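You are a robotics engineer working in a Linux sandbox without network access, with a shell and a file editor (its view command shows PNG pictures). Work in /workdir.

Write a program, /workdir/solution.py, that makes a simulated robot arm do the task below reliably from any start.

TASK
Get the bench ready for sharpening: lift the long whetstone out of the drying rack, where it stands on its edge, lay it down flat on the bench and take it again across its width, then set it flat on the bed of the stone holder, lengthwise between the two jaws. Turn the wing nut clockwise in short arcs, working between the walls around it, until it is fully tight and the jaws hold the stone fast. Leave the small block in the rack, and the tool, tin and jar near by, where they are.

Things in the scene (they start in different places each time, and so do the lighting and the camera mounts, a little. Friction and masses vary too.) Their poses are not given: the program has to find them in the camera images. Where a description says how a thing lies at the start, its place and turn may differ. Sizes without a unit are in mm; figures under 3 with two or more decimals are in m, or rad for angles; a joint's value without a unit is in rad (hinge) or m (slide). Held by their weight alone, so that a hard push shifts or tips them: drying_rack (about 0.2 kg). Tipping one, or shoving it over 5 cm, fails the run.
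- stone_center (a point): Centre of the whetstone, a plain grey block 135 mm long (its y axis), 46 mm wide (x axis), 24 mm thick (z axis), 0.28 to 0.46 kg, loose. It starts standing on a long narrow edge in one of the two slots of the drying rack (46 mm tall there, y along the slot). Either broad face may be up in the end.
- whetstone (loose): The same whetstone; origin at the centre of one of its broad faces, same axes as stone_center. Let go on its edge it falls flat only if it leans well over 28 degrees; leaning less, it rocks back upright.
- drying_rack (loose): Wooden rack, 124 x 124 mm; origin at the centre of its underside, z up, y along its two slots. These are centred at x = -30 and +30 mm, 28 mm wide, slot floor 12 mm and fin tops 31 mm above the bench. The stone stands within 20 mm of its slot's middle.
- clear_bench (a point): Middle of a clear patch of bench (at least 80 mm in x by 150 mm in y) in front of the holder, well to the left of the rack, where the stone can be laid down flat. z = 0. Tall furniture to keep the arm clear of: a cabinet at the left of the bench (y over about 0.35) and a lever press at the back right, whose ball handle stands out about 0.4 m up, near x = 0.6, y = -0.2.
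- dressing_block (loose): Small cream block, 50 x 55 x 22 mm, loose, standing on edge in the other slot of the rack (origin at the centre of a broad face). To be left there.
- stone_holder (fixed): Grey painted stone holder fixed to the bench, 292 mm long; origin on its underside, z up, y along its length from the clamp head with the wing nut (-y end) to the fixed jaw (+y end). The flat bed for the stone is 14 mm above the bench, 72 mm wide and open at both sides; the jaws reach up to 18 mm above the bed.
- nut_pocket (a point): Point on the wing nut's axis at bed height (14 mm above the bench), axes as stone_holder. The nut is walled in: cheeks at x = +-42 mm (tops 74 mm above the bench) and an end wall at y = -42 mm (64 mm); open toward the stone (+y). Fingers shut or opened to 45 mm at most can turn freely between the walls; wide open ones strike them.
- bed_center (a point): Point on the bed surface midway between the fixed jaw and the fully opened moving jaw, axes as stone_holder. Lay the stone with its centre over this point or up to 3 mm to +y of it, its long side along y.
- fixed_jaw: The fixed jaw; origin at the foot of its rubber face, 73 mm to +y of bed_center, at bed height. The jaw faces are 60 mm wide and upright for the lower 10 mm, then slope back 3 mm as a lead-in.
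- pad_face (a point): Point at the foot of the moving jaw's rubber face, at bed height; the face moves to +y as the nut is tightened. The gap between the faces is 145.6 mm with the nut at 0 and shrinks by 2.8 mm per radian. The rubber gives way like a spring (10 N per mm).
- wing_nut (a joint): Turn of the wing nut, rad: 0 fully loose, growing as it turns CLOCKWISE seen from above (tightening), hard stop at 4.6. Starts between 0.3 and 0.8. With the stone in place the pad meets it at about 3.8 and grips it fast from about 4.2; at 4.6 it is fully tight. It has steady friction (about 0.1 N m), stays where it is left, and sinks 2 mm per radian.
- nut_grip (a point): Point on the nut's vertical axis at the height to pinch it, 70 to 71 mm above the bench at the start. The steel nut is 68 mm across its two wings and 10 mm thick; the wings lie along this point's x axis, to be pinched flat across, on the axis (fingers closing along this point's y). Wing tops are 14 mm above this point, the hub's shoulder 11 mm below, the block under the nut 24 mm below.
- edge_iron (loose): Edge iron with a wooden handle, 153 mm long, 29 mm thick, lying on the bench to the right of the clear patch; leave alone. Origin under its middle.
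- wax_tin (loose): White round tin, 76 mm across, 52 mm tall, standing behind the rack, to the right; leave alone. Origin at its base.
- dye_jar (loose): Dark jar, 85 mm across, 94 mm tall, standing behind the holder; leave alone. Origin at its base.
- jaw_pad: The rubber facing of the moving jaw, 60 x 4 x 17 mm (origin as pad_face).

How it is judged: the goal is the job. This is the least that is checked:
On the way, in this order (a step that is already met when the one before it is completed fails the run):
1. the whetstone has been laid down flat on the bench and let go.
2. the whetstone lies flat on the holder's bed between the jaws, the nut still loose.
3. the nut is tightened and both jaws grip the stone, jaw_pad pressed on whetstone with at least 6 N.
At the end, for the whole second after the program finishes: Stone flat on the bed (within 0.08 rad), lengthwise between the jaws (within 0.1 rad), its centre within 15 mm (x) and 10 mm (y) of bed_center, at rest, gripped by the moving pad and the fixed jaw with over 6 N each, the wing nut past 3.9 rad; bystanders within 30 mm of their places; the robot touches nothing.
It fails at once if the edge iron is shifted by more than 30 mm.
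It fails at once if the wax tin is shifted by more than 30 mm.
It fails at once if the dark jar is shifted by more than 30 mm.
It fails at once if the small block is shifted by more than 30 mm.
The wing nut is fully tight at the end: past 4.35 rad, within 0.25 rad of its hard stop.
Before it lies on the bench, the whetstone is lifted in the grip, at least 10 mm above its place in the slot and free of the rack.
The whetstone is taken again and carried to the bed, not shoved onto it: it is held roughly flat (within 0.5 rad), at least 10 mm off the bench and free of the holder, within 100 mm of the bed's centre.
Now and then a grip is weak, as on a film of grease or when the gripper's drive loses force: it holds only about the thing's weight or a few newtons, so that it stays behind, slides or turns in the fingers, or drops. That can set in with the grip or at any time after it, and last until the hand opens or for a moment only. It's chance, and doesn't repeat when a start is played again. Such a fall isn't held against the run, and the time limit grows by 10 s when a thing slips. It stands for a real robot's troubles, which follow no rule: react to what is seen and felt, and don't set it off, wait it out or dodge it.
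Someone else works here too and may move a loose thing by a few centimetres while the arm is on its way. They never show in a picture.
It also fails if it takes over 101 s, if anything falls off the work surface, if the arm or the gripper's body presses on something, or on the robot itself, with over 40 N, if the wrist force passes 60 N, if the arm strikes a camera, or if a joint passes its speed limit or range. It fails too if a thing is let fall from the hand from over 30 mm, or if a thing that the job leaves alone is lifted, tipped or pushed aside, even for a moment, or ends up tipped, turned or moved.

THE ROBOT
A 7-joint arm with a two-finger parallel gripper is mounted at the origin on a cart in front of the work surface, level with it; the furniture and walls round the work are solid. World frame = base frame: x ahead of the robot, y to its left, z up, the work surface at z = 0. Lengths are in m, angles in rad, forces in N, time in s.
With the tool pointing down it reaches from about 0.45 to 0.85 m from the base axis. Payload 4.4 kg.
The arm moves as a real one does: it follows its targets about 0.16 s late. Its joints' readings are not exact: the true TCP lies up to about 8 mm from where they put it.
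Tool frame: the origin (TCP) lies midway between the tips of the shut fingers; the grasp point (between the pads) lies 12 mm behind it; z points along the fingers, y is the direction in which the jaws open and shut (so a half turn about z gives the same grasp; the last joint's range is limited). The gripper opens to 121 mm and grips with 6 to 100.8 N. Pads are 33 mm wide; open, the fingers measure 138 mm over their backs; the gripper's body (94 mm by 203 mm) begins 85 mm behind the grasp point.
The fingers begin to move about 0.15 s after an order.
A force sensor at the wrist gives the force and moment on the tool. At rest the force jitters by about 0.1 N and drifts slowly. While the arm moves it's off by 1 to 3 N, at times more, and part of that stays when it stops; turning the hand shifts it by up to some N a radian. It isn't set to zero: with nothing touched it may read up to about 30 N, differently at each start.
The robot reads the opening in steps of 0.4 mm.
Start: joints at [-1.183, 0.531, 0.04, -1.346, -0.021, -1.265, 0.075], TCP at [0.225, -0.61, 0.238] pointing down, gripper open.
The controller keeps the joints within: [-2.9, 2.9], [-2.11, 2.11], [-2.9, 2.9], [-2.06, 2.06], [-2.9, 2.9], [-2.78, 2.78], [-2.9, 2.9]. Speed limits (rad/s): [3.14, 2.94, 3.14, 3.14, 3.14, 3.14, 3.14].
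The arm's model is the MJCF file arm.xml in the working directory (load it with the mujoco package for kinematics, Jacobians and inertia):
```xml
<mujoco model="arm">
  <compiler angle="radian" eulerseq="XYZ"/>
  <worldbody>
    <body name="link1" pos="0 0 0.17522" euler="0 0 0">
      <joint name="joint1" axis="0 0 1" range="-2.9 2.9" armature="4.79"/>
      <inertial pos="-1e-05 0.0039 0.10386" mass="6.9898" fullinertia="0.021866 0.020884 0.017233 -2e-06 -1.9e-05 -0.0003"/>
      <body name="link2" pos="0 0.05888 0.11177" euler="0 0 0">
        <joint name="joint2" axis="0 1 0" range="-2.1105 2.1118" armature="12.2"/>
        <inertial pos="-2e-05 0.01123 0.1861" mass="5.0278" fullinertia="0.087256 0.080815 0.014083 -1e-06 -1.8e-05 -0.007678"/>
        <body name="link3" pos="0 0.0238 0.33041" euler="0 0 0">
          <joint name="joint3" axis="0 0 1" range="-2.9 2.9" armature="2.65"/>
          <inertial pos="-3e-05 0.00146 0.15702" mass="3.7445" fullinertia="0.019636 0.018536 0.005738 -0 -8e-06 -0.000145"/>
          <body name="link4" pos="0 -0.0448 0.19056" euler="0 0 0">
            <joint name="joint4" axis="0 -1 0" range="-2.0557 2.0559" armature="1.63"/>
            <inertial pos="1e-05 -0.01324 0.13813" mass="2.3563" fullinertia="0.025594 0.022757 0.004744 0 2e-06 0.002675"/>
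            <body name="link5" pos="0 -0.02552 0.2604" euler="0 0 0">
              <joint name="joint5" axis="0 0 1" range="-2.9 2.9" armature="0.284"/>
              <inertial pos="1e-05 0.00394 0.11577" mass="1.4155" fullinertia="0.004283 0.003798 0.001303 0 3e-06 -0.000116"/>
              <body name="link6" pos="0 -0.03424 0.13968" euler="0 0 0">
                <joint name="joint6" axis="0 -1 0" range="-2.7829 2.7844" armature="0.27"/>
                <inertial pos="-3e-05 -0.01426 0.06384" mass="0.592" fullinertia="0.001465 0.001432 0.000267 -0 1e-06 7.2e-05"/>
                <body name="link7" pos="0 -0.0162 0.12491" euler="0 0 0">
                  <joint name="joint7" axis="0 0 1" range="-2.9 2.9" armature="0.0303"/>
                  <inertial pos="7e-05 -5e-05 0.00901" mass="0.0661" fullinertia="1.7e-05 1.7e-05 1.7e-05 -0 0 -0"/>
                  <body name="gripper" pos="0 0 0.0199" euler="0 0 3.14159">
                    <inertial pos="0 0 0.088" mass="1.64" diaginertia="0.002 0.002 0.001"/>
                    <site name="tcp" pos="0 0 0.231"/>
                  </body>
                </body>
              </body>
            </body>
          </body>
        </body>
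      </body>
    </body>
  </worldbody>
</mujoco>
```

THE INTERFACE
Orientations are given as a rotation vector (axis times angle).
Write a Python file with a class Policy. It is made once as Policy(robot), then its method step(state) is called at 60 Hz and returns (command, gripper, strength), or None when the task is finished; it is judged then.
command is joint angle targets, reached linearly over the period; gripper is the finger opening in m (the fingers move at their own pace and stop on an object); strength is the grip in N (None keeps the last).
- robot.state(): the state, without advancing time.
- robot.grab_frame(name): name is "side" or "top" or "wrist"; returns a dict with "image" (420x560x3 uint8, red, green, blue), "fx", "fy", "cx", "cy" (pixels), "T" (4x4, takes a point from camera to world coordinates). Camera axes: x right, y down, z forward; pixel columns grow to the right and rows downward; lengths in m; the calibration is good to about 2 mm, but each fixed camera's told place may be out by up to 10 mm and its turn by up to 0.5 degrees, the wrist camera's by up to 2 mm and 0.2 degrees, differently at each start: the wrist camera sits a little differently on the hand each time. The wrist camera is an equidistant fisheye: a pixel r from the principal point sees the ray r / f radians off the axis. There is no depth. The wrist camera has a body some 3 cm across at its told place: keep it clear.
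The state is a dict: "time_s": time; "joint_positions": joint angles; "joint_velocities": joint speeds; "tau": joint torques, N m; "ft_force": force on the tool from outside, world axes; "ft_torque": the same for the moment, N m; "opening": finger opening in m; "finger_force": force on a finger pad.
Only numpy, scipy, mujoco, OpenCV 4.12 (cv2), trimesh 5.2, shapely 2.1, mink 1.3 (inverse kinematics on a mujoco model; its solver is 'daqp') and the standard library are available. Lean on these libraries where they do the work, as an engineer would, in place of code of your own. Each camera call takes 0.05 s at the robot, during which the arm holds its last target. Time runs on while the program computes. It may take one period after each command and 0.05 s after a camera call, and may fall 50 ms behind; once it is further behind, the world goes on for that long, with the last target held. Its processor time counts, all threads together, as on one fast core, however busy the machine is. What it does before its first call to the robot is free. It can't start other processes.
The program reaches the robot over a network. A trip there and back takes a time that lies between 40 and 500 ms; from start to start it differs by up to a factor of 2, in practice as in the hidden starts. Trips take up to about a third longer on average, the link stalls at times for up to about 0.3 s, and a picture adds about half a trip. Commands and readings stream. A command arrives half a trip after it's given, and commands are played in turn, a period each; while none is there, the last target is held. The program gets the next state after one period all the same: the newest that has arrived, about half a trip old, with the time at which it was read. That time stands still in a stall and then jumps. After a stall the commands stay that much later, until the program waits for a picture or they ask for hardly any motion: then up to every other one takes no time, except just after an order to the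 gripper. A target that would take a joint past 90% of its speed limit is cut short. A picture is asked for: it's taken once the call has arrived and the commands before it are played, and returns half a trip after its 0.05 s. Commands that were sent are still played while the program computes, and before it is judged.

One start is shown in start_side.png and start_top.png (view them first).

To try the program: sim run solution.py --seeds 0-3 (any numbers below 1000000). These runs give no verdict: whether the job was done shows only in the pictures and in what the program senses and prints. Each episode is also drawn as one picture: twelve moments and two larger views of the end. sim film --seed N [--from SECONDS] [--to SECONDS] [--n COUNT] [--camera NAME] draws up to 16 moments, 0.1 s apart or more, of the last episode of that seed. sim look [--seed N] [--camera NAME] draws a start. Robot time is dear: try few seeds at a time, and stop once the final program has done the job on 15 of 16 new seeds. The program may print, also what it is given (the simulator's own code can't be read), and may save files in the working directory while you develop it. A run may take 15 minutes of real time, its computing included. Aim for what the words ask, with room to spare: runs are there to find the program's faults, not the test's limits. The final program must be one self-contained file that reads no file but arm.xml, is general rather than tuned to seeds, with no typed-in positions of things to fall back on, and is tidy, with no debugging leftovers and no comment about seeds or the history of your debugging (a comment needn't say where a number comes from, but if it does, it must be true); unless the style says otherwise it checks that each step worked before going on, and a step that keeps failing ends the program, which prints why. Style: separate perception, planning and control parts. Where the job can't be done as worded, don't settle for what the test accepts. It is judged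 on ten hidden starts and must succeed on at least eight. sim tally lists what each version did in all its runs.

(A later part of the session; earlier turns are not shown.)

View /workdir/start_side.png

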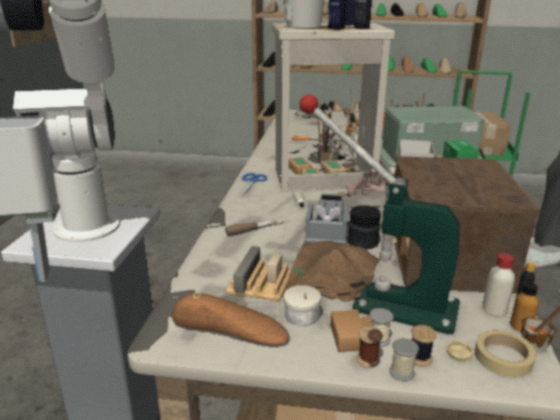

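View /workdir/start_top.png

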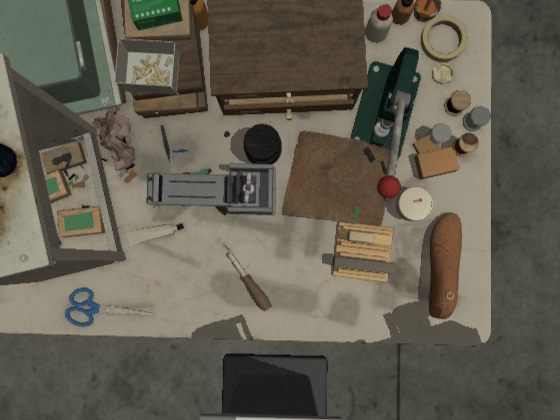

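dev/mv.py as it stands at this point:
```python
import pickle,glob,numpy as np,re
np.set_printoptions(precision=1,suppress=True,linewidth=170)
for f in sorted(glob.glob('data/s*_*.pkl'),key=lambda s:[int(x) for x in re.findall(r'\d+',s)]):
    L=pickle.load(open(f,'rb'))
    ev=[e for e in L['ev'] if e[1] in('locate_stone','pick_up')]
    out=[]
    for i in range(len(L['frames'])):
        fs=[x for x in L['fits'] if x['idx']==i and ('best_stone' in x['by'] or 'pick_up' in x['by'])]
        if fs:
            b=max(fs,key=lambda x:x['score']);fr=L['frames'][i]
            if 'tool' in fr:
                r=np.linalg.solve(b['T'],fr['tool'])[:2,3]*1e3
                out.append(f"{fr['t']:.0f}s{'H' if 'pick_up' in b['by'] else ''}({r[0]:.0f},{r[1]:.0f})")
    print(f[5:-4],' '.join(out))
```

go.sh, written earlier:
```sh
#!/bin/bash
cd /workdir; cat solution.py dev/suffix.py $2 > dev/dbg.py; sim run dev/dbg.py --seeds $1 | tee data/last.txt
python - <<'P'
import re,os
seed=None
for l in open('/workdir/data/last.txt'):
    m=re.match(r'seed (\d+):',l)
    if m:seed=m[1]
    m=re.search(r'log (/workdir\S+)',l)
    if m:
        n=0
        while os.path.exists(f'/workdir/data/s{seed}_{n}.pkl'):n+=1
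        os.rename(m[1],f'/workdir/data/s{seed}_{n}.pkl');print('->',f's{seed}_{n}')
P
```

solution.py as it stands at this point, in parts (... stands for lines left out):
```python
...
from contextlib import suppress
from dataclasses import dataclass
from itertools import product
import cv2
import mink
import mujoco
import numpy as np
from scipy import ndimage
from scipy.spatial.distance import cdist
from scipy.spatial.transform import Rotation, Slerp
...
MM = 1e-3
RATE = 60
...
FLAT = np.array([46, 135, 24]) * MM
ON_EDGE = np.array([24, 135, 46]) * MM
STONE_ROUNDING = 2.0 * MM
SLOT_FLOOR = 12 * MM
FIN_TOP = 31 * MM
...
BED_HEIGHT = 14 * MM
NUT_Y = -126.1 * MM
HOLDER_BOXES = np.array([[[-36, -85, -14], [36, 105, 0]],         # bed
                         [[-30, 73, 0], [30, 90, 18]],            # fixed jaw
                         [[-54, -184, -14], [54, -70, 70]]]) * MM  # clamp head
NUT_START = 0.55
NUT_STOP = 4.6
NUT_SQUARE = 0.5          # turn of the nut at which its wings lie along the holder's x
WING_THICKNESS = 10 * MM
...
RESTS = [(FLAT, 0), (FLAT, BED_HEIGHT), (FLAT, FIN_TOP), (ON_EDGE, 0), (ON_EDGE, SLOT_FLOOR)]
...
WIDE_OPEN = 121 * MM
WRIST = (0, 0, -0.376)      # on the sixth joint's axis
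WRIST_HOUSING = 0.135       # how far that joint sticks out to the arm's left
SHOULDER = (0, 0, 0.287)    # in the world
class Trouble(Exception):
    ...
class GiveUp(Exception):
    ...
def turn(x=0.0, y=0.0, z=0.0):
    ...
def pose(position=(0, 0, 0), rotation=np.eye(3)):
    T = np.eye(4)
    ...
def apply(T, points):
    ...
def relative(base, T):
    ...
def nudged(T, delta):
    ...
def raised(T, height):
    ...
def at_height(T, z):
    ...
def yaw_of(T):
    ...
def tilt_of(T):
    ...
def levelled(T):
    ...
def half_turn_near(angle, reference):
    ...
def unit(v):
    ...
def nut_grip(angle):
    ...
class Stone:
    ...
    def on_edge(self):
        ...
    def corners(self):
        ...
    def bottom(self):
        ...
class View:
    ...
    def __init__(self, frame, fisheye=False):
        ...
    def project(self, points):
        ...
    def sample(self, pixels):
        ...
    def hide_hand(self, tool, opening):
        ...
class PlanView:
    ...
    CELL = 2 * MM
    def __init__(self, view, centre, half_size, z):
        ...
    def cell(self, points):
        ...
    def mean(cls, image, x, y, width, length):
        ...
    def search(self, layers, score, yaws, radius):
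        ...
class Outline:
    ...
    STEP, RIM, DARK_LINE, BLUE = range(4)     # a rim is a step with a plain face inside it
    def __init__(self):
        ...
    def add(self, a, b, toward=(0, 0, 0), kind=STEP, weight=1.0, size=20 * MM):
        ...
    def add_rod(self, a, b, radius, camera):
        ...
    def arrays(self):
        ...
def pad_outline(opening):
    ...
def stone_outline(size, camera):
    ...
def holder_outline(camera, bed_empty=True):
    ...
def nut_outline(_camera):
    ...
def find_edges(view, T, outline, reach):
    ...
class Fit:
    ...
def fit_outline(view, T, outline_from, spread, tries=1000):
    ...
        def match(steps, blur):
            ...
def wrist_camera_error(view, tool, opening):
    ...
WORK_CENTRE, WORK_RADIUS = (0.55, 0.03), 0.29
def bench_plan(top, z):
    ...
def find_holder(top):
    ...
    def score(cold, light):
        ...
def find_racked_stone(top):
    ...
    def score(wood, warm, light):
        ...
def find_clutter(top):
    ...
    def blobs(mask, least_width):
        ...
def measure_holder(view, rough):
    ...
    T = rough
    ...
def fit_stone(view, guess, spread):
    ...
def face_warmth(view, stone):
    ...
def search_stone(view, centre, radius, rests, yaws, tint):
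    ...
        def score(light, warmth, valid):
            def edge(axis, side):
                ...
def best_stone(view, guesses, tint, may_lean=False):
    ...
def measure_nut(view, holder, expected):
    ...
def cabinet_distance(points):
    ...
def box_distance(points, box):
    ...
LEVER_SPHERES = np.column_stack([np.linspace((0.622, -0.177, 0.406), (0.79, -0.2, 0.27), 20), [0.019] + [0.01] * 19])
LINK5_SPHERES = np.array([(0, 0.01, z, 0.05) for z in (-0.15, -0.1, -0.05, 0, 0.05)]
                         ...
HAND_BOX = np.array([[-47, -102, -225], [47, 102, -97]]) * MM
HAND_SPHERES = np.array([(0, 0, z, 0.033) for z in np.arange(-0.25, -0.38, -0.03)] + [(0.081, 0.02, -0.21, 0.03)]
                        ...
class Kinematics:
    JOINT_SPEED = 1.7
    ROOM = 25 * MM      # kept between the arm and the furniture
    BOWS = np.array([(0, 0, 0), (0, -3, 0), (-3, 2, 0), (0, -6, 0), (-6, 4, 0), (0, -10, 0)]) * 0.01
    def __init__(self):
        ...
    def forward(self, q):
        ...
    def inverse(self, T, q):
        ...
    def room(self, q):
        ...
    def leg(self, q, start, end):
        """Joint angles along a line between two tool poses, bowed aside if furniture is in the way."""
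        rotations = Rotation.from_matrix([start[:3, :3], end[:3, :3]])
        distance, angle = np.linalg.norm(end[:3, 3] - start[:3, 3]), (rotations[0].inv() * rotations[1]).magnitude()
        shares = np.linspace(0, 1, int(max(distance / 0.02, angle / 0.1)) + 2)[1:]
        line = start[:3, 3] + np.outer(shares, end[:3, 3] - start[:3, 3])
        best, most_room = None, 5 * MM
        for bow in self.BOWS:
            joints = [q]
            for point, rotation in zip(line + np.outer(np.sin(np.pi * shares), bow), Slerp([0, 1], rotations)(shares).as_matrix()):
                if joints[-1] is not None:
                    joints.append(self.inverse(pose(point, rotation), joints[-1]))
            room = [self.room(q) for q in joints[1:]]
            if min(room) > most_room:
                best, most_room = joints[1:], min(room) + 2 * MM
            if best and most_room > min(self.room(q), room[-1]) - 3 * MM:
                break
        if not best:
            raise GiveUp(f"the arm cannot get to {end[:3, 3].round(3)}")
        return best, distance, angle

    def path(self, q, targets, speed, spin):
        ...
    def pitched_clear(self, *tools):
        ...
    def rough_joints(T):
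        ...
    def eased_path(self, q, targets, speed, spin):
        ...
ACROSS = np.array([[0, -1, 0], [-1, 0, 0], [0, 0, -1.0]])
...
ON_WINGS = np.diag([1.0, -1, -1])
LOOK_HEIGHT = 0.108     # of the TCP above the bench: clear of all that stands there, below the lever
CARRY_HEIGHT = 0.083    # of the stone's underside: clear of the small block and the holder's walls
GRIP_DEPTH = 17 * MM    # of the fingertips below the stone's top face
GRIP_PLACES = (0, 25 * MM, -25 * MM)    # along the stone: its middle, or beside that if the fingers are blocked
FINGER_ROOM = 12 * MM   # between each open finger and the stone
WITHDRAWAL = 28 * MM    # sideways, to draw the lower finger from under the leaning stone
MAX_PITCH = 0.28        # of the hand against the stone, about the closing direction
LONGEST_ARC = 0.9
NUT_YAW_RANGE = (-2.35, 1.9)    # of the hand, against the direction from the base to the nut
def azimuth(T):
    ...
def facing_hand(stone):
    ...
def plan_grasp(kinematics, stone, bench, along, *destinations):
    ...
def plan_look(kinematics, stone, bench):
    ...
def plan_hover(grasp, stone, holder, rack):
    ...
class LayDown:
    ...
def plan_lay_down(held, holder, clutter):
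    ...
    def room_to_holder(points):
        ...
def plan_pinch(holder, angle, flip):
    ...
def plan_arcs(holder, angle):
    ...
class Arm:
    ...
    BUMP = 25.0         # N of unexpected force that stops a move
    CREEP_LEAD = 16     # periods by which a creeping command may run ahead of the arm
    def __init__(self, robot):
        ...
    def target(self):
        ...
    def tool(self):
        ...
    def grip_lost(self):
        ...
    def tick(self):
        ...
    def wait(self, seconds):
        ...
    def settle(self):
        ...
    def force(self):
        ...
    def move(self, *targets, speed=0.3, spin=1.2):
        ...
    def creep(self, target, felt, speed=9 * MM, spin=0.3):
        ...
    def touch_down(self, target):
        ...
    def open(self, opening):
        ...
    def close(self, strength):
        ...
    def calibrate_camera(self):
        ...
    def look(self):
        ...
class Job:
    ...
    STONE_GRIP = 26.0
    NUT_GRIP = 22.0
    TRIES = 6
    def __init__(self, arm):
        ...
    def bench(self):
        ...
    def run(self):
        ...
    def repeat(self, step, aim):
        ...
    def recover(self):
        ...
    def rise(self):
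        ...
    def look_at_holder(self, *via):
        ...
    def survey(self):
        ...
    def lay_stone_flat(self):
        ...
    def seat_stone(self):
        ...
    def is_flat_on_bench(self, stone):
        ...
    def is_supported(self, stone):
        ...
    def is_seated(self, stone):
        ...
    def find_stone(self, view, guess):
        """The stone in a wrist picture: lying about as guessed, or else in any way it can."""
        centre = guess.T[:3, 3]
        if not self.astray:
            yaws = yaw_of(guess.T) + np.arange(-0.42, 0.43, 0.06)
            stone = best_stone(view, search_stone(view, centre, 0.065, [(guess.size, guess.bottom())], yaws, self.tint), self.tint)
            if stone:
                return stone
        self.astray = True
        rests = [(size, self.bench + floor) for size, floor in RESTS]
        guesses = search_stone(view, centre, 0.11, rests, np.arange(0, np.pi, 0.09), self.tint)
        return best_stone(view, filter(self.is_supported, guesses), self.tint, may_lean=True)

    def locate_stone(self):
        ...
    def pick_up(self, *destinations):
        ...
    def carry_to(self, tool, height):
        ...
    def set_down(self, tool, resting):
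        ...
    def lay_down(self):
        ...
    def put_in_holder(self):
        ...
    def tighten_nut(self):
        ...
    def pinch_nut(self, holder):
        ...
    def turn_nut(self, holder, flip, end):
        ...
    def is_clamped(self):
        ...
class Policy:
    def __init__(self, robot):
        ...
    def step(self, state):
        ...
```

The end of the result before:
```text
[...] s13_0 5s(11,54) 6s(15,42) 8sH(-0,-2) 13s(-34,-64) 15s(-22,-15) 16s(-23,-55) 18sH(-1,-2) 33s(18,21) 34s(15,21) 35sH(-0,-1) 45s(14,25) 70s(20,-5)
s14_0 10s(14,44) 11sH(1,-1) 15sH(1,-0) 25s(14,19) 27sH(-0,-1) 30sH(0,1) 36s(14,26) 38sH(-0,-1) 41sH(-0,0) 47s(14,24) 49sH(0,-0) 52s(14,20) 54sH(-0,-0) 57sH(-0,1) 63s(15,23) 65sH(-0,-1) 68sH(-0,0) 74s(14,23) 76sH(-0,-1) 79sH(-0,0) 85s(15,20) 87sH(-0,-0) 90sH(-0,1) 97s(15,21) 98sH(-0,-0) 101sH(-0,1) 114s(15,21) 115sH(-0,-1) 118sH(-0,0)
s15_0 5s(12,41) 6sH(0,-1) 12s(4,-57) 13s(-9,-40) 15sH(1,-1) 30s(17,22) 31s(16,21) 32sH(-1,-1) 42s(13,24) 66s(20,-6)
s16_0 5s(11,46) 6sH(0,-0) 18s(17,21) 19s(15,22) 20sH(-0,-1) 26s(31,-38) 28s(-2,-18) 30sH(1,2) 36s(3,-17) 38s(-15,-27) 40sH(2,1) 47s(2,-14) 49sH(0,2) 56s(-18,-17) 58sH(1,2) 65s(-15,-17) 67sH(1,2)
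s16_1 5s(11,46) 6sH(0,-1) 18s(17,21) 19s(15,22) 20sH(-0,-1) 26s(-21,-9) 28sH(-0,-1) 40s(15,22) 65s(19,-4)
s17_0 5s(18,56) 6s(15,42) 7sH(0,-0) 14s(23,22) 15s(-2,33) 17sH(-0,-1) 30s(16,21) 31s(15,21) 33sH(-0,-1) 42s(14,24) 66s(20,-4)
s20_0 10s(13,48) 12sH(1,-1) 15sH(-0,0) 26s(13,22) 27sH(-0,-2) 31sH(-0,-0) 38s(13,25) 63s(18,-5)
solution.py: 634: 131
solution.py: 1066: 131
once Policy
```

```bash
cd /workdir && cat > dev/nutweak.py <<'E'
# test only: stale beliefs (as if things were moved), and fingers that give way during the 2nd arc
_sv=Job.survey
def _s(self):
    yield from _sv(self)
    self.stone.T=pose((0.03,-0.025,0))@self.stone.T@pose(rotation=turn(z=.2))
Job.survey=_s
_ld=Job.lay_down
def _l(self):
    yield from _ld(self)
    self.stone.T=pose((0.02,0.035,0))@self.stone.T@pose(rotation=turn(z=-.25))
Job.lay_down=_l
_tn=Job.turn_nut;_c=[0,None]
def _t(self,*a):
    _c[0]+=1
    if _c[0]==2:_c[1]=_now[0]+.35
    return (yield from _tn(self,*a))
Job.turn_nut=_t
_P2=Policy
class Policy(_P2):
    def step(self,state):
        r=_P2.step(self,state)
        if r is not None and _c[1] and state['time_s']>_c[1]:
            if r[1]>0:_c[1]=None
            else:return r[0],.028,r[2]
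        return r
E
dev/go.sh 18 dev/nutweak.py; python dev/sum.py s18_0; python dev/mv.py | grep s18; sim tally | tail -2
```

```bash
cd /workdir && cat dev/i.py | head -60; cat dev/lib.py
```

```text
seed 18: ran (62.58 s, 0.72 s of it while the program computed)
  peaks : {'wrist_N': 17.89, 'joint_speed': 0.54}
    41.4 s: the fingers lost their hold.
    Done: the stone is clamped, with the nut at 4.63 rad.
1 run
-> s18_0
s18_0 lag 0.32 room 24 looks 10 low: stone 0.57@11 0.43@11 nut 0.55@14 z cl38 cr28 cl6 cr20 cr57 WEAK 41.3 41.3
s18_0 5s(27,26) 6s(14,43) 8sH(0,-0) 20s(41,53) 21s(16,22) 22s(15,22) 23sH(-1,-1) 34s(14,23) 61s(20,-6)
version 12, dev/dbg.py: 1 runs, on seeds 18; peak wrist force 18 N, highest fall 1 mm, largest shift of a thing to be left alone 0 mm
The program as it stands hasn't run.
```

```text
import pickle,sys,time;sys.path[:0]=['.','dev']
from solution import *;from vis import tile,draw
import solution as S
np.set_printoptions(precision=3,suppress=True,linewidth=150)
K=Kinematics();p0=pickle.load(open('data/p0.pkl','rb'))
t=pickle.load(open('data/tops.pkl','rb'));ims=[]
import kin
CAB=np.linalg.inv(pose((.475,.335,0),turn(z=.3)))
ring=[(.037*np.cos(a),y,.14+.037*np.sin(a)) for a in np.arange(0,6.28,.5) for y in(-.07,0,.085)]+[(x,.085,.07) for x in(-.03,.03)]+[(.05*np.cos(a),.01+.05*np.sin(a),z) for a in np.arange(0,6.28,.5) for z in(0,-.1)]
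hand=list(product((-.047,0,.047),np.linspace(-.102,.102,7),(-.097,-.16,-.231)))+[(.03*np.cos(a),.03*np.sin(a),z) for a in np.arange(0,6.28,.5) for z in np.arange(-.23,-.38,-.02)]
ROD=np.linspace((.623,-.177,.406),(.79,-.2,.27),20);RR=np.r_[.018,np.full(19,.009)]
def clear(P):
    c=b=9
    for q in P:
        T=kin.fk(q);D=kin.D;pts=np.vstack([apply(pose(D.xpos[5],D.xmat[5].reshape(3,3)),ring),apply(T,hand)])
        c=min(c,box_distance(apply(CAB,pts),np.array([[0,0,0],[.35,1,.7]])).min());b=min(b,(np.linalg.norm(pts[:,None]-ROD,axis=2)-RR).min())
    return c,b
for s,f in t.items():
    v=View(f);H=find_holder(v);st=facing_hand(find_racked_stone(v));c=find_clutter(v);b=LEVER_SPHERES[0];g=plan_grasp(K,st,0,0);held=Stone(relative(g,st.T),st.size)
    t0=time.time();L=plan_lay_down(held,H,c);t1=time.time()
    q=np.array(p0['state']['joint_positions']);ts=[pose((b[0]-.18,b[1]+y,.15),ACROSS) for y in(-.15,.16)]+[K.pitched_clear(H@pose((.02,0,.135),ACROSS)),plan_look(K,st,0),g,raised(g,.07),at_height(L.tool,.112),L.tool,at_height(L.tool,.108),plan_look(K,facing_hand(L.result),0),(g2:=plan_grasp(K,facing_hand(L.result),0,0,H)),raised(g2,.08),raised(H@relative(L.result.T,g2),.08),plan_look(K,Stone(H,FLAT),0)]
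    P=K.eased_path(q,ts[:3],.45,1.2)
    for T in ts[3:]:P=np.vstack([P,K.eased_path(P[-1],[T],.4,1.2)])
    print(s,'pitch %.2f %.2f'%(tilt_of(g),tilt_of(g2)),L.result.T[:2,3],'yaw %.1f lean %.2f'%(yaw_of(L.result.T),tilt_of(L.tool)),'%.2f %.2f'%(t1-t0,time.time()-t1),len(P)/60,np.abs(P).max(0),'cab %.3f ball %.3f'%clear(P[::3]))
    im=f['image'][...,::-1].copy()
    for pts,col in((L.result.corners(),(0,0,255)),(apply(L.tool,list(product((-.047,.047),(-.102,.102),(-.097,-.23))))*[1,1,0],(255,0,0))):cv2.polylines(im,[cv2.convexHull(v.project(pts).astype('i4'))],True,col)
    im=im[130:330,90:410].copy();cv2.putText(im,str(s),(2,12),0,.5,(0,255,255));ims.append(im)
cv2.imwrite('o2.png',tile(ims,6))
import pickle,sys;sys.path[:0]=['/workdir','/workdir/dev']
from solution import *;from vis import tile,draw
np.set_printoptions(precision=2,suppress=True,linewidth=170)
def load(n):return pickle.load(open(f'/workdir/data/{n}.pkl','rb'))
def view_of(f):
    v=View(f,f['fisheye'])
    if 'Tc' in f:v.T=f['Tc'].copy();v.hide_hand(f['tool'],f['opening'])
    return v
def bestfit(L,i,who='fit_stone'):
    return max((x for x in L['fits'] if x['idx']==i and who in x['by']),key=lambda x:x['score'])

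def views(n):
    """views with the camera correction recomputed by the current code"""
    L=load(n);K=Kinematics();tool=K.forward(L['log'][0][0]['joint_positions']);err=wrist_camera_error(View(L['frames'][0],True),tool,.12111);out={}
    for i,f in enumerate(L['frames']):
        if 'Tc' in f:
            v=View(f,True);v.T[:3,3]-=f['tool'][:3,:3]@err;v.hide_hand(f['tool'],f['opening']);out[i]=v
    return L,out,err
```

```bash
cd /workdir && cat > dev/mer.py <<'E'
from lib import *
t=pickle.load(open('data/tops.pkl','rb'))
S=PlanView.search;m=[]
def s(self,*a):
    r=S(self,*a);m.append(r[0][0]);return r
PlanView.search=s
for k,f in t.items():
    v=View(f);find_holder(v);find_racked_stone(v)
m=np.array(m).reshape(-1,2);print(np.sort(m[:,0]),np.sort(m[:,1]),sep='\n')
E
python dev/mer.py; python dev/i.py
```

```text
[2.68 2.7  2.76 2.77 2.8  2.82 2.84 2.85 2.85 2.86 2.87 2.88 2.9  2.91 2.94 2.94 2.96 2.97 3.   3.   3.03 3.04 3.05 3.05 3.1  3.12 3.12 3.13 3.17 3.17 3.19 3.2  3.21
 3.22 3.23 3.25 3.26 3.28 3.28 3.29 3.29 3.31 3.31 3.32 3.32 3.33 3.36 3.43]
[0.91 1.1  1.12 1.23 1.33 1.33 1.35 1.39 1.4  1.4  1.41 1.44 1.45 1.46 1.47 1.47 1.48 1.5  1.51 1.51 1.52 1.53 1.53 1.53 1.54 1.55 1.55 1.55 1.56 1.56 1.56 1.57 1.57
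 1.58 1.59 1.59 1.59 1.59 1.6  1.61 1.61 1.61 1.62 1.63 1.64 1.64 1.64 1.67]
1 pitch 0.00 0.16 [0.49 0.23] yaw 0.0 lean 0.68 0.10 0.28 10.266666666666667 [1.183 0.99  0.312 2.    0.334 1.694 1.885] cab 0.026 ball 0.064
2 pitch 0.00 0.08 [0.42 0.19] yaw -0.1 lean 0.78 0.06 0.15 10.65 [1.183 0.941 0.504 1.995 0.695 1.636 2.177] cab 0.030 ball 0.018
3 pitch 0.20 0.08 [0.41 0.21] yaw -0.5 lean 0.75 0.11 0.27 10.883333333333333 [1.183 0.907 0.592 2.005 0.788 1.578 2.261] cab 0.028 ball 0.023
4 pitch 0.00 0.04 [0.41 0.17] yaw 0.2 lean 0.78 0.08 0.18 10.8 [1.183 0.947 0.548 2.005 0.676 1.66  2.242] cab 0.025 ball 0.045
5 pitch 0.00 0.16 [0.44 0.22] yaw 0.0 lean 0.78 0.08 0.22 10.533333333333333 [1.183 0.992 0.322 1.989 0.629 1.711 2.125] cab 0.021 ball 0.064
6 pitch 0.00 0.20 [0.45 0.24] yaw -0.1 lean 0.68 0.08 0.24 10.633333333333333 [1.183 0.923 0.302 1.98  0.682 1.592 2.177] cab 0.029 ball 0.063
7 pitch 0.00 0.08 [0.41 0.19] yaw 0.0 lean 0.78 0.08 0.19 10.966666666666667 [1.183 0.941 0.559 1.999 0.752 1.644 2.174] cab 0.022 ball 0.046
8 pitch 0.00 0.16 [0.45 0.23] yaw 0.0 lean 0.73 0.08 0.25 10.566666666666666 [1.183 0.971 0.228 1.979 0.528 1.677 1.933] cab 0.023 ball 0.029
9 pitch 0.00 0.16 [0.44 0.23] yaw 0.0 lean 0.78 0.08 0.23 10.216666666666667 [1.183 0.997 0.295 1.996 0.601 1.716 1.878] cab 0.022 ball 0.064
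10 pitch 0.00 0.12 [0.42 0.21] yaw 0.0 lean 0.78 0.06 0.18 11.033333333333333 [1.183 0.961 0.546 2.016 0.71  1.67  2.18 ] cab 0.026 ball 0.064
11 pitch 0.00 0.12 [0.41 0.21] yaw 0.0 lean 0.68 0.09 0.18 10.533333333333333 [1.183 0.873 0.545 2.004 0.797 1.541 2.162] cab 0.022 ball 0.056
12 pitch 0.00 0.16 [0.47 0.23] yaw 0.0 lean 0.68 0.15 0.46 10.933333333333334 [1.183 0.961 0.314 2.001 0.411 1.655 2.232] cab 0.025 ball 0.060
13 pitch 0.00 0.16 [0.44 0.23] yaw 0.0 lean 0.78 0.13 0.42 11.183333333333334 [1.183 0.997 0.531 2.015 0.601 1.716 2.108] cab 0.022 ball 0.061
14 pitch 0.00 0.20 [0.49 0.24] yaw 0.0 lean 0.68 0.06 0.18 10.333333333333334 [1.183 0.995 0.13  1.98  0.411 1.699 1.911] cab 0.021 ball 0.064
15 pitch 0.00 0.16 [0.41 0.24] yaw -0.4 lean 0.78 0.07 0.41 11.183333333333334 [1.183 0.909 0.657 2.016 0.986 1.545 2.177] cab 0.034 ball 0.058
16 pitch 0.00 0.16 [0.44 0.23] yaw 0.0 lean 0.78 0.10 0.30 10.766666666666667 [1.183 0.997 0.295 1.992 0.601 1.716 2.016] cab 0.022 ball 0.064
17 pitch 0.00 0.16 [0.44 0.22] yaw 0.0 lean 0.78 0.10 0.35 11.066666666666666 [1.183 0.992 0.669 2.016 0.629 1.711 2.075] cab 0.020 ball 0.064
18 pitch 0.00 0.16 [0.42 0.22] yaw 0.0 lean 0.78 0.08 0.25 11.016666666666667 [1.183 0.966 0.48  2.016 0.792 1.674 2.249] cab 0.028 ball 0.064
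19 pitch 0.00 0.12 [0.4  0.21] yaw 0.0 lean 0.78 0.06 0.18 10.733333333333333 [1.183 0.936 0.63  2.008 0.884 1.634 2.273] cab 0.023 ball 0.064
20 pitch 0.00 0.08 [0.42 0.2 ] yaw 0.0 lean 0.78 0.11 0.20 10.516666666666667 [1.183 0.958 0.443 1.989 0.626 1.666 2.005] cab 0.025 ball 0.037
21 pitch 0.00 0.16 [0.42 0.22] yaw 0.0 lean 0.78 0.08 0.23 10.9 [1.183 0.966 0.48  1.979 0.792 1.674 2.227] cab 0.028 ball 0.029
22 pitch 0.00 0.20 [0.48 0.24] yaw 0.0 lean 0.73 0.09 0.27 11.166666666666666 [1.183 1.019 0.226 1.992 0.447 1.74  2.001] cab 0.022 ball 0.055
23 pitch 0.00 0.08 [0.41 0.2 ] yaw 0.0 lean 0.78 0.11 0.32 10.933333333333334 [1.183 0.945 0.525 1.996 0.716 1.648 2.234] cab 0.024 ball 0.046
24 pitch 0.00 0.16 [0.42 0.23] yaw -0.1 lean 0.78 0.12 0.36 10.633333333333333 [1.183 0.955 0.505 1.995 0.826 1.646 1.944] cab 0.026 ball 0.059
25 pitch 0.00 0.12 [0.41 0.21] yaw 0.0 lean 0.78 0.07 0.16 10.716666666666667 [1.183 0.949 0.545 1.991 0.797 1.652 2.047] cab 0.025 ball 0.049
26 pitch 0.00 0.16 [0.41 0.22] yaw 0.0 lean 0.78 0.06 0.20 10.616666666666667 [1.183 0.953 0.565 1.998 0.876 1.656 1.864] cab 0.025 ball 0.064
27 pitch 0.00 0.12 [0.42 0.21] yaw 0.0 lean 0.78 0.06 0.18 10.683333333333334 [1.183 0.961 0.461 2.008 0.71  1.67  2.15 ] cab 0.027 ball 0.064
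28 pitch 0.00 0.20 [0.46 0.24] yaw -0.1 lean 0.68 0.07 0.19 10.833333333333334 [1.183 0.937 0.235 1.98  0.608 1.61  2.285] cab 0.030 ball 0.047
29 pitch 0.00 0.20 [0.45 0.24] yaw -0.1 lean 0.68 0.07 0.20 10.9 [1.183 0.923 0.302 1.98  0.682 1.592 2.19 ] cab 0.029 ball 0.043
30 pitch 0.00 0.16 [0.43 0.22] yaw 0.0 lean 0.78 0.05 0.19 11.216666666666667 [1.183 0.979 0.399 1.98  0.709 1.692 2.086] cab 0.031 ball 0.035
31 pitch 0.00 0.08 [0.4 0.2] yaw -0.2 lean 0.78 0.05 0.22 10.766666666666667 [1.183 0.905 0.668 2.008 0.873 1.569 2.026] cab 0.040 ball 0.064
32 pitch 0.00 0.20 [0.49 0.24] yaw 0.0 lean 0.73 0.07 0.26 10.3 [1.183 1.035 0.13  1.98  0.411 1.761 2.153] cab 0.024 ball 0.064
33 pitch 0.00 0.16 [0.46 0.23] yaw 0.0 lean 0.68 0.06 0.24 10.65 [1.183 0.947 0.245 1.994 0.465 1.637 2.192] cab 0.022 ball 0.064
34 pitch 0.00 0.00 [0.43 0.16] yaw 0.0 lean 0.78 0.08 0.15 10.65 [1.183 0.957 0.393 2.    0.438 1.67  1.958] cab 0.028 ball 0.064
35 pitch 0.00 0.04 [0.43 0.18] yaw 0.2 lean 0.78 0.09 0.15 10.95 [1.183 0.977 0.354 1.989 0.459 1.702 1.875] cab 0.021 ball 0.043
36 pitch 0.00 0.16 [0.45 0.23] yaw -0.1 lean 0.68 0.07 0.19 10.466666666666667 [1.183 0.919 0.274 1.98  0.579 1.589 2.115] cab 0.027 ball 0.064
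37 pitch 0.00 0.20 [0.41 0.24] yaw -0.1 lean 0.78 0.09 0.40 11.016666666666667 [1.183 0.946 0.626 1.984 1.006 1.631 1.968] cab 0.032 ball 0.052
38 pitch 0.00 0.20 [0.41 0.24] yaw -0.1 lean 0.78 0.10 0.40 10.916666666666666 [1.183 0.946 0.626 1.984 1.006 1.631 2.012] cab 0.032 ball 0.055
39 pitch 0.00 0.20 [0.47 0.24] yaw -0.1 lean 0.73 0.10 0.36 10.45 [1.183 0.989 0.176 1.979 0.542 1.687 2.037] cab 0.029 ball 0.060
40 pitch 0.00 0.08 [0.41 0.19] yaw 0.0 lean 0.78 0.10 0.29 10.9 [1.183 0.941 0.559 1.999 0.752 1.644 2.243] cab 0.022 ball 0.039
41 pitch 0.00 0.20 [0.49 0.24] yaw 0.0 lean 0.73 0.06 0.20 10.983333333333333 [1.183 1.035 0.463 2.016 0.428 1.761 1.9  ] cab 0.024 ball 0.064
42 pitch 0.00 0.12 [0.42 0.21] yaw 0.0 lean 0.78 0.06 0.18 10.95 [1.183 0.961 0.461 1.984 0.71  1.67  1.917] cab 0.027 ball 0.039
43 pitch 0.00 0.08 [0.4 0.2] yaw 0.0 lean 0.78 0.10 0.36 10.816666666666666 [1.183 0.933 0.61  2.003 0.807 1.63  1.84 ] cab 0.023 ball 0.020
44 pitch 0.00 0.00 [0.41 0.15] yaw 0.2 lean 0.78 0.10 0.17 10.916666666666666 [1.183 0.939 0.591 2.016 0.67  1.649 1.86 ] cab 0.024 ball 0.042
45 pitch 0.00 0.04 [0.41 0.17] yaw 0.2 lean 0.78 0.06 0.14 10.85 [1.183 0.947 0.548 2.005 0.676 1.66  1.869] cab 0.025 ball 0.044
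46 pitch 0.00 0.16 [0.43 0.23] yaw 0.0 lean 0.78 0.11 0.34 10.9 [1.183 0.983 0.369 1.979 0.679 1.697 1.994] cab 0.019 ball 0.041
47 pitch 0.00 0.16 [0.45 0.23] yaw 0.0 lean 0.78 0.06 0.28 11.016666666666667 [1.183 1.01  0.228 1.992 0.528 1.735 2.204] cab 0.024 ball 0.064
48 pitch 0.00 0.16 [0.43 0.22] yaw 0.0 lean 0.78 0.12 0.32 10.616666666666667 [1.183 0.979 0.399 1.98  0.709 1.692 1.986] cab 0.030 ball 0.055
```

```bash
cd /workdir && python - <<'E'
s=open('solution.py').read()
a='''            joints = [q]
            for point, rotation in zip(line + np.outer(np.sin(np.pi * shares), bow), Slerp([0, 1], rotations)(shares).as_matrix()):
'''
b='''            joints = [q]
            for point, rotation in zip(line + np.outer(np.sin(np.pi * shares), bow), turns):
'''
assert a in s;s=s.replace(a,b)
a='''        line = start[:3, 3] + np.outer(shares, end[:3, 3] - start[:3, 3])
'''
s=s.replace(a,a+'''        turns = Slerp([0, 1], rotations)(shares).as_matrix()
''')
a='''            stone = best_stone(view, search_stone(view, centre, 0.065, [(guess.size, guess.bottom())], yaws, self.tint), self.tint)
'''
b='''            guesses = search_stone(view, centre, 0.065, [(guess.size, guess.bottom())], yaws, self.tint)
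            stone = best_stone(view, guesses, self.tint)
'''
assert a in s;s=s.replace(a,b)
open('solution.py','w').write(s)
E
python -c "import solution" && sim run solution.py --seeds 100-103
```

```text
seed 100: ran (56.17 s, 0.56 s of it while the program computed)
  peaks (forces smoothed over 0.04 s; joint_speed as a share of its limit): {'wrist_N': 14.24, 'joint_speed': 0.54}
  printed:
    Done: the stone is clamped, with the nut at 4.60 rad.
seed 101: ran (59.83 s, 0.77 s of it while the program computed)
  peaks (forces smoothed over 0.04 s; joint_speed as a share of its limit): {'wrist_N': 20.3, 'joint_speed': 0.54}
  printed:
    Done: the stone is clamped, with the nut at 4.59 rad.
seed 102: ran (60.13 s, 0.89 s of it while the program computed)
  peaks (forces smoothed over 0.04 s; joint_speed as a share of its limit): {'wrist_N': 17.67, 'joint_speed': 0.54}
  printed:
    Done: the stone is clamped, with the nut at 4.61 rad.
seed 103: ran (56.38 s, 0.97 s of it while the program computed)
  peaks (forces smoothed over 0.04 s; joint_speed as a share of its limit): {'wrist_N': 13.3, 'joint_speed': 0.54}
  printed:
    Done: the stone is clamped, with the nut at 4.58 rad.
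seed 100 drawn, picture: /workdir/pics/film_28_100.png
seed 101 drawn, picture: /workdir/pics/film_28_101.png
seed 102 drawn, picture: /workdir/pics/film_28_102.png
seed 103 drawn, picture: /workdir/pics/film_28_103.png
4 run
```

View /workdir/pics/film_28_101.png

```bash
cd /workdir && sim run solution.py --seeds 104-109 | grep -v "printed:"
```

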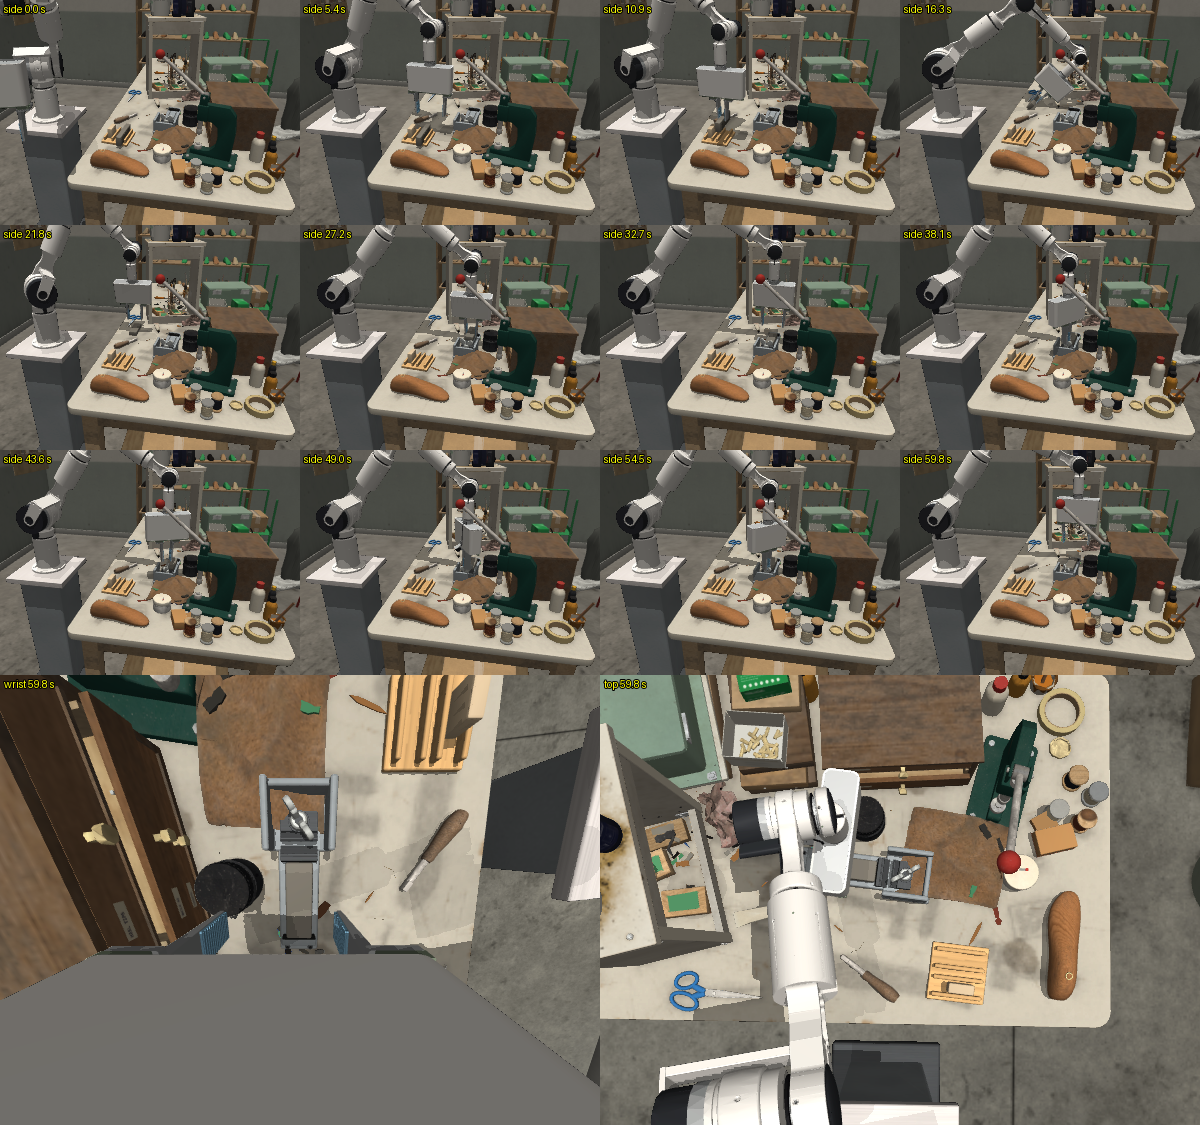

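```text
seed 104: ran (58.38 s, 1.19 s of it while the program computed)
  peaks (forces smoothed over 0.04 s; joint_speed as a share of its limit): {'wrist_N': 16.04, 'joint_speed': 0.54}
    Done: the stone is clamped, with the nut at 4.59 rad.
seed 105: ran (55.58 s, 1.02 s of it while the program computed)
  peaks (forces smoothed over 0.04 s; joint_speed as a share of its limit): {'wrist_N': 15.12, 'joint_speed': 0.54}
    Done: the stone is clamped, with the nut at 4.63 rad.
seed 106: ran (67.29 s, 1.27 s of it while the program computed)
  peaks (forces smoothed over 0.04 s; joint_speed as a share of its limit): {'wrist_N': 16.04, 'joint_speed': 0.54}
    23.5 s: the fingers lost their hold.
    Done: the stone is clamped, with the nut at 4.59 rad.
seed 107: ran (67.43 s, 1.8 s of it while the program computed)
  peaks (forces smoothed over 0.04 s; joint_speed as a share of its limit): {'wrist_N': 14.06, 'joint_speed': 0.54}
    9.9 s: the fingers lost their hold.
    Done: the stone is clamped, with the nut at 4.63 rad.
seed 108: ran (57.28 s, 0.62 s of it while the program computed)
  peaks (forces smoothed over 0.04 s; joint_speed as a share of its limit): {'wrist_N': 16.39, 'joint_speed': 0.54}
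    Done: the stone is clamped, with the nut at 4.59 rad.
seed 109: ran (68.51 s, 1.14 s of it while the program computed)
  peaks (forces smoothed over 0.04 s; joint_speed as a share of its limit): {'wrist_N': 17.0, 'joint_speed': 0.54}
    9.3 s: the fingers lost their hold.
    Done: the stone is clamped, with the nut at 4.59 rad.
seed 104 drawn, picture: /workdir/pics/film_34_104.png
seed 105 drawn, picture: /workdir/pics/film_34_105.png
seed 106 drawn, picture: /workdir/pics/film_34_106.png
seed 107 drawn, picture: /workdir/pics/film_34_107.png
seed 108 drawn, picture: /workdir/pics/film_34_108.png
seed 109 drawn, picture: /workdir/pics/film_34_109.png
6 run
```

```bash
cd /workdir && sim run solution.py --seeds 110-115 | grep -v "printed:"; sim tally | tail -3
```

```text
seed 110: ran (58.73 s, 0.63 s of it while the program computed)
  peaks (forces smoothed over 0.04 s; joint_speed as a share of its limit): {'wrist_N': 19.24, 'joint_speed': 0.54}
    Done: the stone is clamped, with the nut at 4.62 rad.
seed 111: ran (78.02 s, 1.36 s of it while the program computed)
  peaks (forces smoothed over 0.04 s; joint_speed as a share of its limit): {'wrist_N': 20.74, 'joint_speed': 0.54}
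    24.5 s: the fingers lost their hold.
    34.3 s: the fingers lost their hold.
    Done: the stone is clamped, with the nut at 4.58 rad.
seed 112: ran (66.6 s, 1.23 s of it while the program computed)
  peaks (forces smoothed over 0.04 s; joint_speed as a share of its limit): {'wrist_N': 17.43, 'joint_speed': 0.54}
    8.9 s: the fingers lost their hold.
    Done: the stone is clamped, with the nut at 4.59 rad.
seed 113: ran (57.15 s, 0.58 s of it while the program computed)
  peaks (forces smoothed over 0.04 s; joint_speed as a share of its limit): {'wrist_N': 16.29, 'joint_speed': 0.54}
    Done: the stone is clamped, with the nut at 4.63 rad.
seed 114: ran (55.29 s, 0.92 s of it while the program computed)
  peaks (forces smoothed over 0.04 s; joint_speed as a share of its limit): {'wrist_N': 14.4, 'joint_speed': 0.54}
    Done: the stone is clamped, with the nut at 4.58 rad.
seed 115: ran (56.48 s, 0.82 s of it while the program computed)
  peaks (forces smoothed over 0.04 s; joint_speed as a share of its limit): {'wrist_N': 14.96, 'joint_speed': 0.54}
    Done: the stone is clamped, with the nut at 4.57 rad.
seed 110 drawn, picture: /workdir/pics/film_40_110.png
seed 111 drawn, picture: /workdir/pics/film_40_111.png
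seed 112 drawn, picture: /workdir/pics/film_40_112.png
seed 113 drawn, picture: /workdir/pics/film_40_113.png
seed 114 drawn, picture: /workdir/pics/film_40_114.png
seed 115 drawn, picture: /workdir/pics/film_40_115.png
6 run
version 11, dev/dbg.py: 1 runs, on seeds 16; peak wrist force 23 N, highest fall 55 mm, largest shift of a thing to be left alone 0 mm
version 12, dev/dbg.py: 1 runs, on seeds 18; peak wrist force 18 N, highest fall 1 mm, largest shift of a thing to be left alone 0 mm
version 13, solution.py as it stands: 16 runs, on seeds 100-115; peak wrist force 21 N, highest fall 2 mm, largest shift of a thing to be left alone 1 mm
```

```bash
cd /workdir && python - <<'E'
import cv2,glob,numpy as np
W=[];T=[]
for s in range(100,116):
    im=cv2.imread(glob.glob(f'pics/film_*_{s}.png')[0])
    w=cv2.resize(im[755:965,240:360],None,fx=1.6,fy=1.6,interpolation=cv2.INTER_CUBIC);t=im[780:1030,780:1100].copy()
    for x in(w,t):cv2.putText(x,str(s),(2,14),0,.55,(0,255,255),2)
    W.append(w);T.append(t)
cv2.imwrite('o.png',np.vstack([np.hstack(W[:8]),np.hstack(W[8:])]))
cv2.imwrite('o2.png',np.vstack([np.hstack(T[i:i+4]) for i in range(0,16,4)]))
E
grep -n -i "seed\|debug\|TODO\|pickle\|open(" solution.py
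```

View /workdir/o.png

View /workdir/o2.png

```text
890:    def open(self, opening):
980:            yield from arm.open(arm.state["opening"] + FINGER_ROOM)
1141:        yield from arm.open(width + 2 * FINGER_ROOM)
1218:        yield from arm.open(WING_THICKNESS + 2 * FINGER_ROOM)
```

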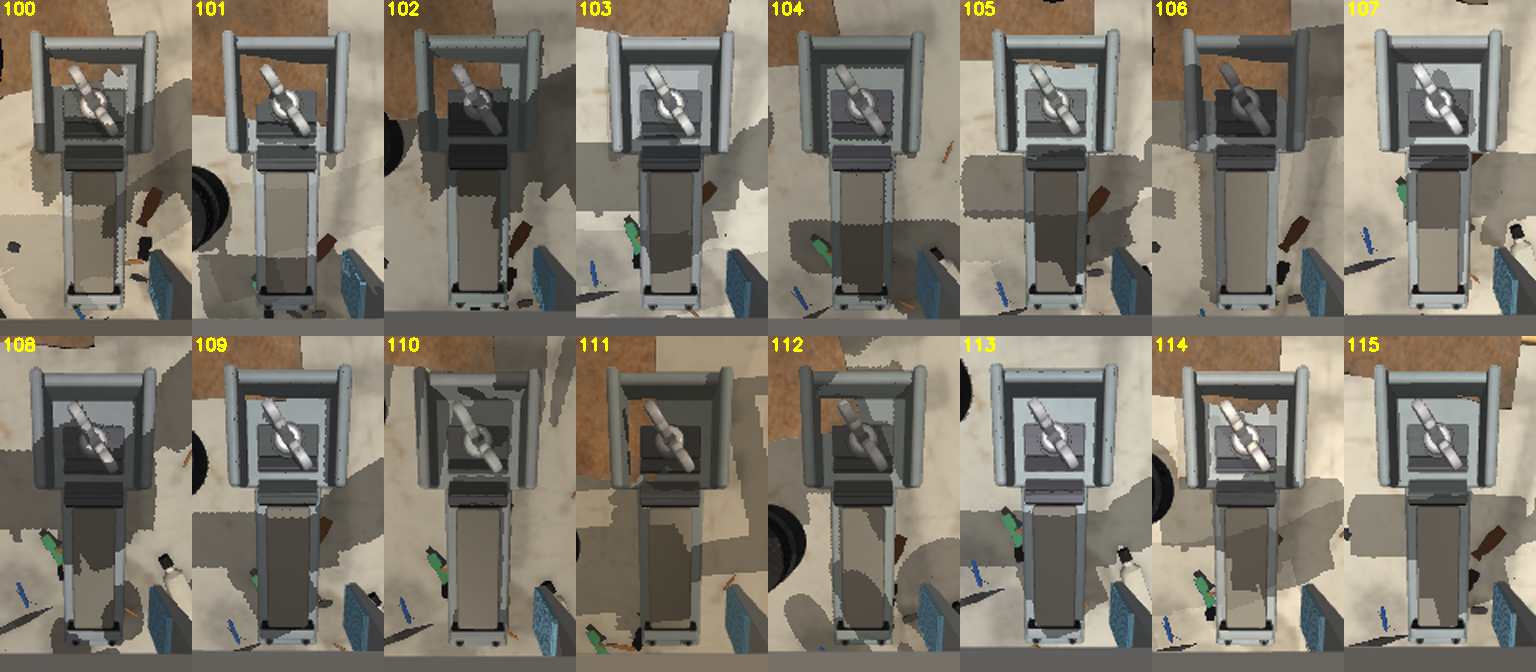

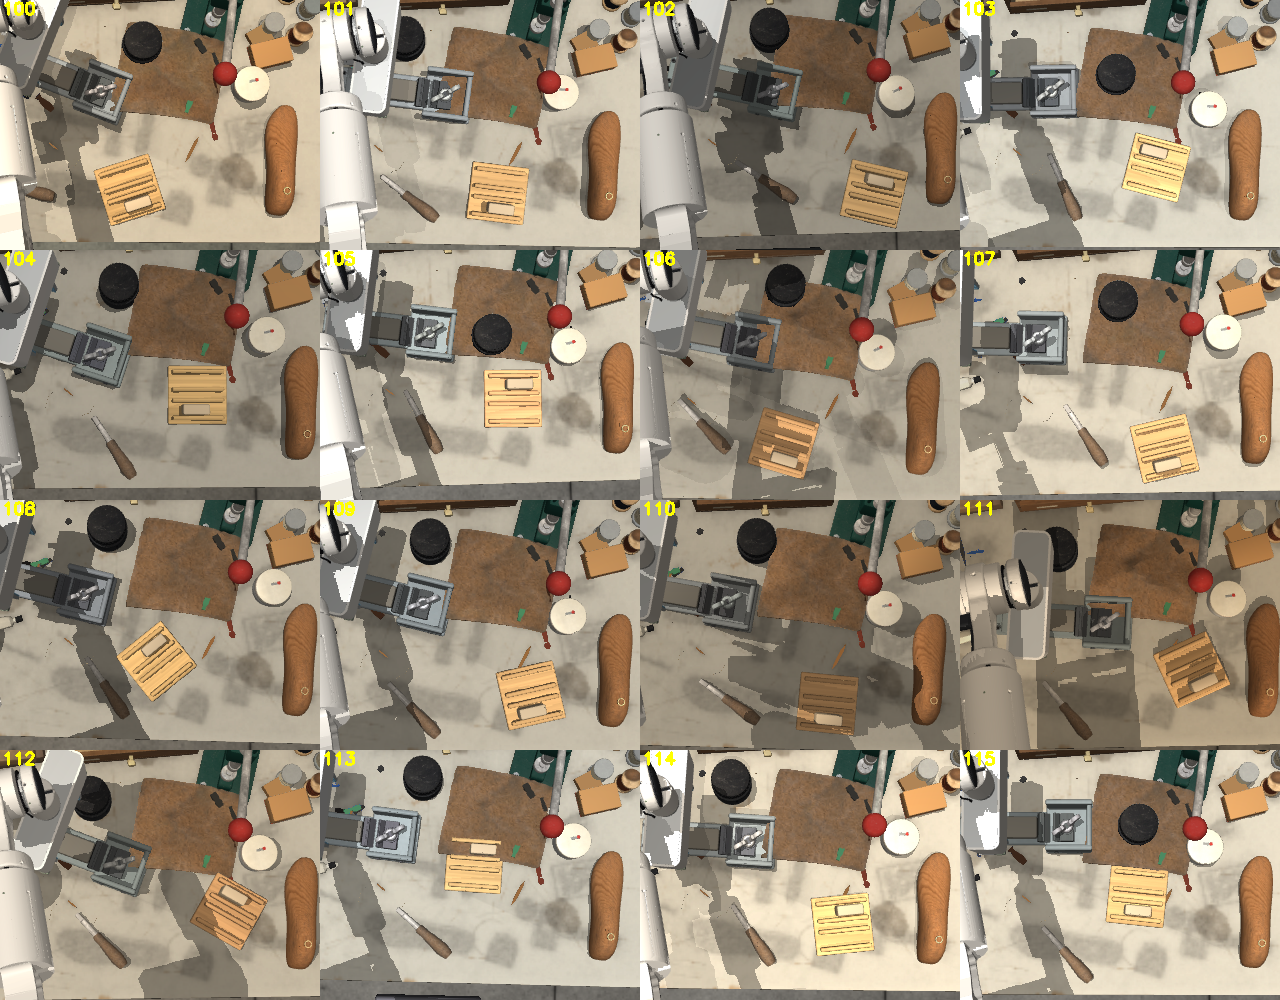

